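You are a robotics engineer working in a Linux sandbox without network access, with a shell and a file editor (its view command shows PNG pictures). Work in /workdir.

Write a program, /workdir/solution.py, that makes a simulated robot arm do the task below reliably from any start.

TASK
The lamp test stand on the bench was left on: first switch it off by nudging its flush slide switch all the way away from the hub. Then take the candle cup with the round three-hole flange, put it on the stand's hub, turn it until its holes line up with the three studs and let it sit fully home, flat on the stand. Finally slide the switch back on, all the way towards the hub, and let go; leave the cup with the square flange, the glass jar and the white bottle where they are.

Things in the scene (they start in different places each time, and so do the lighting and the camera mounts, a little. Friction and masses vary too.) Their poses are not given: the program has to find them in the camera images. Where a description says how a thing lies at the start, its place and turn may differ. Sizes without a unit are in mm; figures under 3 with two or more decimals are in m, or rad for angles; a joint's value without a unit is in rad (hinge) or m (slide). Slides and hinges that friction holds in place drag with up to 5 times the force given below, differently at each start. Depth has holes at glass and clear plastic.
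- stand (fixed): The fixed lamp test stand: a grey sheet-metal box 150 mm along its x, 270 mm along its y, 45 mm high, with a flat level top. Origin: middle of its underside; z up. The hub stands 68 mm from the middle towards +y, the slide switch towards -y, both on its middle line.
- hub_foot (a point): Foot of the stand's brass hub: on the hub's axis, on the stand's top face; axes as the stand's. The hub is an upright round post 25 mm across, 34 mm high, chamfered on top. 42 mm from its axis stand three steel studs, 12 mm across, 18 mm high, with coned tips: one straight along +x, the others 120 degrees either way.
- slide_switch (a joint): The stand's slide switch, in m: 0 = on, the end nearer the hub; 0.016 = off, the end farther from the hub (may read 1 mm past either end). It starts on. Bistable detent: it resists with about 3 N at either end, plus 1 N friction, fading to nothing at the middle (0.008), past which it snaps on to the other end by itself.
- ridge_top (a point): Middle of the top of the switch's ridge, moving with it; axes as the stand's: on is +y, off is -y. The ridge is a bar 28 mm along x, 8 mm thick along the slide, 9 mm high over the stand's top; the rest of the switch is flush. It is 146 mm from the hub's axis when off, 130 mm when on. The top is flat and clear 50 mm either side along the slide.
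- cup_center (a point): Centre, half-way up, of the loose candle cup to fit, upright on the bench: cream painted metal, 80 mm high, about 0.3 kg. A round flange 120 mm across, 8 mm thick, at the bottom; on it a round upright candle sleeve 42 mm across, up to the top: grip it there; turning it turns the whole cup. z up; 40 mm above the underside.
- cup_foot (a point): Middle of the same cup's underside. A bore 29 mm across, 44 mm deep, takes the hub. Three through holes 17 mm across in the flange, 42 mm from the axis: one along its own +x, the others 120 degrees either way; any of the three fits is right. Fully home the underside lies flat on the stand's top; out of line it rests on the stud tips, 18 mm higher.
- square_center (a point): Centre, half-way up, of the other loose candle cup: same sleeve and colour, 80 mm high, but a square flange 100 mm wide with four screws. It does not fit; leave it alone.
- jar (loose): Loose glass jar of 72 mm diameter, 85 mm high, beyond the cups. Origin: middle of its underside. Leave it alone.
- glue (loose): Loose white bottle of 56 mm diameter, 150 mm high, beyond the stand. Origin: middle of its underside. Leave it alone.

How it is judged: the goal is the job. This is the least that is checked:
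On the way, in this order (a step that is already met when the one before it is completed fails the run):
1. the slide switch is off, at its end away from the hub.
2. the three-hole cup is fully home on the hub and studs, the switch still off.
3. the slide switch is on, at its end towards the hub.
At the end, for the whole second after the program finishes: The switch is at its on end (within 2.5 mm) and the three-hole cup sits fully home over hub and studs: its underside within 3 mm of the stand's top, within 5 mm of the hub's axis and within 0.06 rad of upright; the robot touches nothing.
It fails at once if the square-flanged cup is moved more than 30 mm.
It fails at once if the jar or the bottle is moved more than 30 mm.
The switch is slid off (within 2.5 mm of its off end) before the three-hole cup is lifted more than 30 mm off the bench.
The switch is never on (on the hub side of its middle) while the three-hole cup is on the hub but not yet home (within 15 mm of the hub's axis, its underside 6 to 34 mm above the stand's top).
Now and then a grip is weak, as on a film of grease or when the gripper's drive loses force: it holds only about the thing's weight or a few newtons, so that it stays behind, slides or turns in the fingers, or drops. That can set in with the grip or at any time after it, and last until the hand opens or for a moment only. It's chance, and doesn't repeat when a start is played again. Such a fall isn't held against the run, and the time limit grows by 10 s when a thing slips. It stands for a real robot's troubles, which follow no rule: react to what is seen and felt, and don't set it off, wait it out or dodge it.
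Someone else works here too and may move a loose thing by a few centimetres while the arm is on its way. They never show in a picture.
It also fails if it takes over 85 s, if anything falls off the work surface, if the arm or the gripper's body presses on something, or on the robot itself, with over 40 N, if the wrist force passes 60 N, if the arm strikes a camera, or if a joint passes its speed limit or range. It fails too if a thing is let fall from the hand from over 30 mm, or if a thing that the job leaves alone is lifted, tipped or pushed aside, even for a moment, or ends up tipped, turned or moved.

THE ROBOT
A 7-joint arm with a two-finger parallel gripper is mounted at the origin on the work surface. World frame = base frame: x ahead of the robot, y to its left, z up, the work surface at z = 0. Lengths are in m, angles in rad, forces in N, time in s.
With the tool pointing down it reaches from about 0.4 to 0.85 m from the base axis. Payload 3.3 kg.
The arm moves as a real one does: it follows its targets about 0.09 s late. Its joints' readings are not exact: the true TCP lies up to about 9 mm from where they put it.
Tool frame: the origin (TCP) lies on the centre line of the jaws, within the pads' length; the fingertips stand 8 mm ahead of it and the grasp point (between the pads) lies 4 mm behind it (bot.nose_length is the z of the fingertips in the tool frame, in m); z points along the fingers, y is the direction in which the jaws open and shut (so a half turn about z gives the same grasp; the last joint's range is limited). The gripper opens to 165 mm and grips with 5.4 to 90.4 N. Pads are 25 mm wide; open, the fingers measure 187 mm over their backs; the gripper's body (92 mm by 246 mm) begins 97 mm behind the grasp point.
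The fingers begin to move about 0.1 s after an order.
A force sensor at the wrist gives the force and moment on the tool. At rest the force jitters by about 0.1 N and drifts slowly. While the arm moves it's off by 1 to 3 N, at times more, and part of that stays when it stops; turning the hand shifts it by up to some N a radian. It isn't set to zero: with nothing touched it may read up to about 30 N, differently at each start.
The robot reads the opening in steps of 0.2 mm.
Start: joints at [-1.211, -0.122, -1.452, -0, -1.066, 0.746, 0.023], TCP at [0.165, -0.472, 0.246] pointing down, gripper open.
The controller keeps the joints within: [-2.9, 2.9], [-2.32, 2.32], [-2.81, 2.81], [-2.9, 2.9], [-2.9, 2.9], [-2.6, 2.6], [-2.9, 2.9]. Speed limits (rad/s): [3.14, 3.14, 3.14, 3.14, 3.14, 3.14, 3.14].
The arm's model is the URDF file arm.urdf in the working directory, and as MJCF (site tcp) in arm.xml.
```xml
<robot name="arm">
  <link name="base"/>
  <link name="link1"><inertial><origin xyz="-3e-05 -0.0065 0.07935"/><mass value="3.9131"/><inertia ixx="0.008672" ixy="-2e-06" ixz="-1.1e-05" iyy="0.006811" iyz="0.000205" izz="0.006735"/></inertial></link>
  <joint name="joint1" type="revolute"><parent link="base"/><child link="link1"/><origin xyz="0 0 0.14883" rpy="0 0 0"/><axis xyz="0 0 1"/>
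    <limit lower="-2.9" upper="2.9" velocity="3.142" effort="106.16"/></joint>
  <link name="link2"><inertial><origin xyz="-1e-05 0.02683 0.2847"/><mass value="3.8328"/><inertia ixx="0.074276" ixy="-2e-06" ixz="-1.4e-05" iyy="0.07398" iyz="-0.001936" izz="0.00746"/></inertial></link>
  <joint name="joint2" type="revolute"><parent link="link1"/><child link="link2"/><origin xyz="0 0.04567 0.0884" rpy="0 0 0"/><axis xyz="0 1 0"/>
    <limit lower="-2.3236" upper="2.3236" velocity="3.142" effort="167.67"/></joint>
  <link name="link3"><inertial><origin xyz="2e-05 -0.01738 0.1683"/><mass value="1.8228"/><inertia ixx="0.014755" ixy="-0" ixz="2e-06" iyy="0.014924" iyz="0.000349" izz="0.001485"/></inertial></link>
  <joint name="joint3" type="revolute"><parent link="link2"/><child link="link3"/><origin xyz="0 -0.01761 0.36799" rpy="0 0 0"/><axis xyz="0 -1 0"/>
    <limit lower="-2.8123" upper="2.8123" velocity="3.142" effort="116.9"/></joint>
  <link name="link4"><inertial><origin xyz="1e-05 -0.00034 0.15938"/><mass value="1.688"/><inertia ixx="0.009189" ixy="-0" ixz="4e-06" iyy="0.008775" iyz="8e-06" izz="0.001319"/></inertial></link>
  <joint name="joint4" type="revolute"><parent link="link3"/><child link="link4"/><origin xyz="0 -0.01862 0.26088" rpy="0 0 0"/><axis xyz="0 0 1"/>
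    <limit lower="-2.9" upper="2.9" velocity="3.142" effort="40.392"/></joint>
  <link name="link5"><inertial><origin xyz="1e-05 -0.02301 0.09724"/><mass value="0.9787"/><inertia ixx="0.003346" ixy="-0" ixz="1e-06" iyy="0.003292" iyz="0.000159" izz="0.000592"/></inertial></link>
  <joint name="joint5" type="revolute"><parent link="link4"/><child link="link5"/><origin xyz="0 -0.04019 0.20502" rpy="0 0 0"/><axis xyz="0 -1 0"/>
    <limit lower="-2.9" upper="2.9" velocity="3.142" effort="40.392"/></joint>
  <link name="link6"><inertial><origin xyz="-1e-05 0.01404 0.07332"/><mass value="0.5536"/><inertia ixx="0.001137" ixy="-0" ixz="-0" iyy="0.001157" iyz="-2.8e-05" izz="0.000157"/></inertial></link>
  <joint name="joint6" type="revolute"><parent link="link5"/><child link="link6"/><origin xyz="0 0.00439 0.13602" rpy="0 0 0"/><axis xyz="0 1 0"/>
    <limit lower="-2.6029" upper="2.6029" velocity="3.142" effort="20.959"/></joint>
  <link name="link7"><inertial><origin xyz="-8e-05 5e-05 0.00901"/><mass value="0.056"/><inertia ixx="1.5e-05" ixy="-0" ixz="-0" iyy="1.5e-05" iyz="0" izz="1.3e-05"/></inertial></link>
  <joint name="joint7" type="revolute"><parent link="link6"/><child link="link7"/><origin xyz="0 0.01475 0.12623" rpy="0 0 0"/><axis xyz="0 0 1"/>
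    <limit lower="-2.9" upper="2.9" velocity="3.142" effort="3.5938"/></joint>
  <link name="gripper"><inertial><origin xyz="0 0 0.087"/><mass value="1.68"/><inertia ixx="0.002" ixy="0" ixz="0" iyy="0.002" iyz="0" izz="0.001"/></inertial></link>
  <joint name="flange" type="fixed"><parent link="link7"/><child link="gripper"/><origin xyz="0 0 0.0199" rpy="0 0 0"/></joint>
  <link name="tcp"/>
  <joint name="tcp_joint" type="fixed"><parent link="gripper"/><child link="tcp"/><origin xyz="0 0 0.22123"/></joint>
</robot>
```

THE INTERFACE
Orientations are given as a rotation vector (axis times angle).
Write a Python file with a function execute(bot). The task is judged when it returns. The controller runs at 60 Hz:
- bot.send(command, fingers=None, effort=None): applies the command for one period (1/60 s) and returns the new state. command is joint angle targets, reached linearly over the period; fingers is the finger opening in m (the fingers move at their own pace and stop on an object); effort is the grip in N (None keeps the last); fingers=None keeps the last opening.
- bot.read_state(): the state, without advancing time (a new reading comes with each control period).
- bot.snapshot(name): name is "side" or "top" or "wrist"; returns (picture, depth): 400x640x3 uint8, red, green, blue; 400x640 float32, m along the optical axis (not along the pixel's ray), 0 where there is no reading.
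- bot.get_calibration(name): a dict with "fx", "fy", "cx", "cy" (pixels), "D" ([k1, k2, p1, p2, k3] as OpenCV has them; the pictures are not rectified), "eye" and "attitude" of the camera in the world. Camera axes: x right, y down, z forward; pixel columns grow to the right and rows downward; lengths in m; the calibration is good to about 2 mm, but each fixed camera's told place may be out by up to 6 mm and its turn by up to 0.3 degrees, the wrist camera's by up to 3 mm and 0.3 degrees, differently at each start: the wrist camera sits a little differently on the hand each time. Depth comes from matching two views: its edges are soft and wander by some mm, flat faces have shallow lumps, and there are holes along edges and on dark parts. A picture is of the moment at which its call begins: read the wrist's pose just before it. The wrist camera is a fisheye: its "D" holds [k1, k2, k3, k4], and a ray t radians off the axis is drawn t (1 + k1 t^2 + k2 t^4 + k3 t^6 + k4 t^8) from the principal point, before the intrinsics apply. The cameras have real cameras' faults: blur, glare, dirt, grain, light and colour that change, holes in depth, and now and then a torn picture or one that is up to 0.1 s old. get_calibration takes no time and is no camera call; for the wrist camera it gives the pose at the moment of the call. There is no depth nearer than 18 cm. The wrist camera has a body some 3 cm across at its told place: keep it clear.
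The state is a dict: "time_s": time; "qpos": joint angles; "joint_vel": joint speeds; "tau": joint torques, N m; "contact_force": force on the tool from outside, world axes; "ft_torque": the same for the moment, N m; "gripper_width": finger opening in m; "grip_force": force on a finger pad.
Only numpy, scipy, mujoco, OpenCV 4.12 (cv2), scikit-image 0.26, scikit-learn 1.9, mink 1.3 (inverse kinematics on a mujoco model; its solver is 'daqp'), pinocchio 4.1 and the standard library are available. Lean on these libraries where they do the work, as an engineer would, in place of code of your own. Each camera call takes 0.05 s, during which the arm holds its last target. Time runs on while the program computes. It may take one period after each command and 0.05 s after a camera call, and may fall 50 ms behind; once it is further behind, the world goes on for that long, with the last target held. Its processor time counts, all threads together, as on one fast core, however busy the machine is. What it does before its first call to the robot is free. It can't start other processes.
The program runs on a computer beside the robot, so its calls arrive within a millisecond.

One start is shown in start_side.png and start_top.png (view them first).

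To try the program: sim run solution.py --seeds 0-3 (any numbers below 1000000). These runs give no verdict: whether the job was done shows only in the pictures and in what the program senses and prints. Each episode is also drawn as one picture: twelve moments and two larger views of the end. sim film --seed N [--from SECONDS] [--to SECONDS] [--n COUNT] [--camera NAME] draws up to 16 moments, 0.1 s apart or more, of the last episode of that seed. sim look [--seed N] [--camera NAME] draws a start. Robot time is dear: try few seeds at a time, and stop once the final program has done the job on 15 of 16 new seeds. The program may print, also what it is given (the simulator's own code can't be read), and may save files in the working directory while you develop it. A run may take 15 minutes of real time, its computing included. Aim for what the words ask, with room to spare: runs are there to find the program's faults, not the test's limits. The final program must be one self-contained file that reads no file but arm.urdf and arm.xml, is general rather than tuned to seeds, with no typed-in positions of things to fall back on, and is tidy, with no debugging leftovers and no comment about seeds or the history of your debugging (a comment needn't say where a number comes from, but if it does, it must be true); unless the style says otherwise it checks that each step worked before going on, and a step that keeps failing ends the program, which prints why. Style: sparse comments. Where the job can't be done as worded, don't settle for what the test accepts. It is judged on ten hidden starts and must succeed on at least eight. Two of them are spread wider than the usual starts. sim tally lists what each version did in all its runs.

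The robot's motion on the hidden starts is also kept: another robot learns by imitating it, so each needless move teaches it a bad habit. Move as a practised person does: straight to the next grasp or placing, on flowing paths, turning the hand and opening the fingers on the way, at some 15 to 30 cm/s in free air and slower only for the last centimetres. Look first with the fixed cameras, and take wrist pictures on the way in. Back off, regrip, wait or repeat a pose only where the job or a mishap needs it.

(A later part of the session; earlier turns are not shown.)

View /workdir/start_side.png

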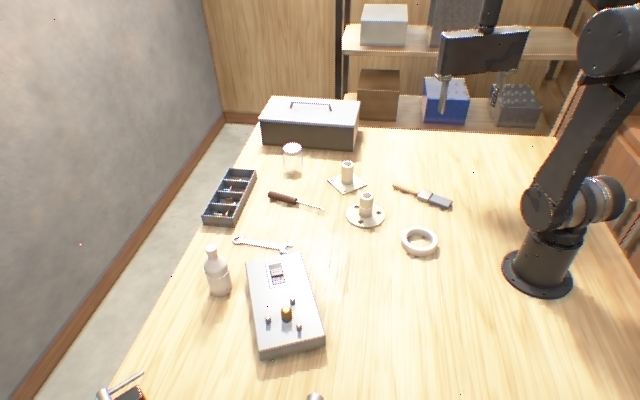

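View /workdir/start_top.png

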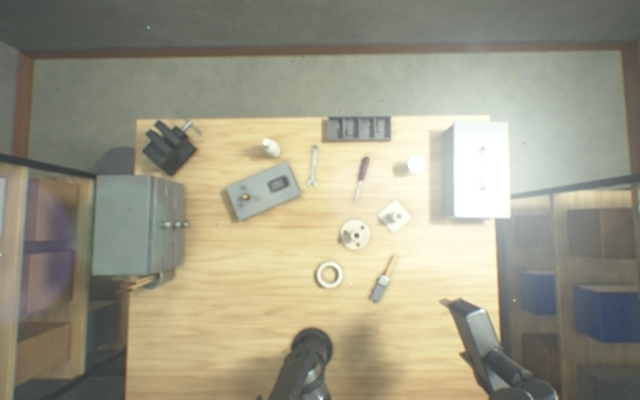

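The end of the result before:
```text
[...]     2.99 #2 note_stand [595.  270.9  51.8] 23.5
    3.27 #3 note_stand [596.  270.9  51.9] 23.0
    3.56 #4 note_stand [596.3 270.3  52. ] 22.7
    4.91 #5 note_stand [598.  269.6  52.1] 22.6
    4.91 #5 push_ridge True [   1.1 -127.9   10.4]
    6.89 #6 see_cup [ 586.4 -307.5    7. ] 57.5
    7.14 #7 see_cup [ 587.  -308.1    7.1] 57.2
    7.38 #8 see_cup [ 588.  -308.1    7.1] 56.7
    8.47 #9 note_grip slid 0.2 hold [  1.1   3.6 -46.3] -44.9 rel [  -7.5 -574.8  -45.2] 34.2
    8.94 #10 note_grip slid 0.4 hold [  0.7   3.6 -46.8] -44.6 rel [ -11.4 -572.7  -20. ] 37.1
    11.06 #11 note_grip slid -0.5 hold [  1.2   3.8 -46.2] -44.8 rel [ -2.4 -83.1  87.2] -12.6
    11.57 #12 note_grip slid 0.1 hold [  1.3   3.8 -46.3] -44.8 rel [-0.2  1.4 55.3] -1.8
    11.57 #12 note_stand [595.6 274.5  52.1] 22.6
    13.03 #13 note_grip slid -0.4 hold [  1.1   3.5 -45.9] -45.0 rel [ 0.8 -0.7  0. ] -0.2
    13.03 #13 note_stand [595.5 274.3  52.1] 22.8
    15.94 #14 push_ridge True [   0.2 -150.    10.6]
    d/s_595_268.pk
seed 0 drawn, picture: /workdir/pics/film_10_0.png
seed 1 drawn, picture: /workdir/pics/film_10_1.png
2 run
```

```bash
cd /workdir; cat > plot.py <<'E'
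import pickle,sys,cv2,numpy as np
rows=[]
for f in sys.argv[1:]:
    L=pickle.load(open(f,'rb'))['log']; t=L[:,0]; im=np.full((420,1900,3),255,'u1'); X=t/max(t[-1],18)*1890
    def pl(y,y0,s,c): cv2.polylines(im,[np.c_[X,y0-y*s].astype('i4')],False,c)
    v=np.linalg.norm(np.diff(L[:,5:8],axis=0),axis=1)/np.diff(t); pl(np.r_[0,v],140,400,(0,0,0)); pl(L[:,7],140,500,(255,0,0)); pl(L[:,4],100,30,(0,160,0)); pl(L[:,11],140,600,(200,0,200))
    for k,c in enumerate([(0,0,255),(0,160,0),(255,0,0)]): pl(L[:,8+k]-L[0,8+k],280,5,c)
    for y in(140,180,230,280,330,380): im[y,::4]=0
    for s in range(int(t[-1])+1): cv2.putText(im,str(s),(int(s/max(t[-1],18)*1890),415),0,.5,0)
    rows.append(im)
cv2.imwrite('d/p.png',np.vstack(rows))
E
python plot.py d/s_554_303.pk d/s_595_268.pk
cat > sheet.py <<'E'
import pickle,sys,cv2,numpy as np
o=pickle.load(open(sys.argv[1],'rb')); ims=[]
for n,(tag,(c,im,d,st)) in enumerate(o['pics']):
    if tag!='wrist' or (len(sys.argv)>2 and not int(sys.argv[2])<=n<=int(sys.argv[3])): continue
    i=im[:300,100:520,::-1].copy(); cv2.putText(i,f"#{n} {st['time_s']:.2f}",(5,290),0,.6,(0,255,0),2); ims.append(i)
while len(ims)%4: ims.append(ims[0]*0)
cv2.imwrite('d/a.png',np.vstack([np.hstack(ims[i:i+4]) for i in range(0,len(ims),4)]))
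E
python sheet.py d/s_554_303.pk
```

View /workdir/d/p.png

View /workdir/d/a.png

View /workdir/pics/film_10_0.png

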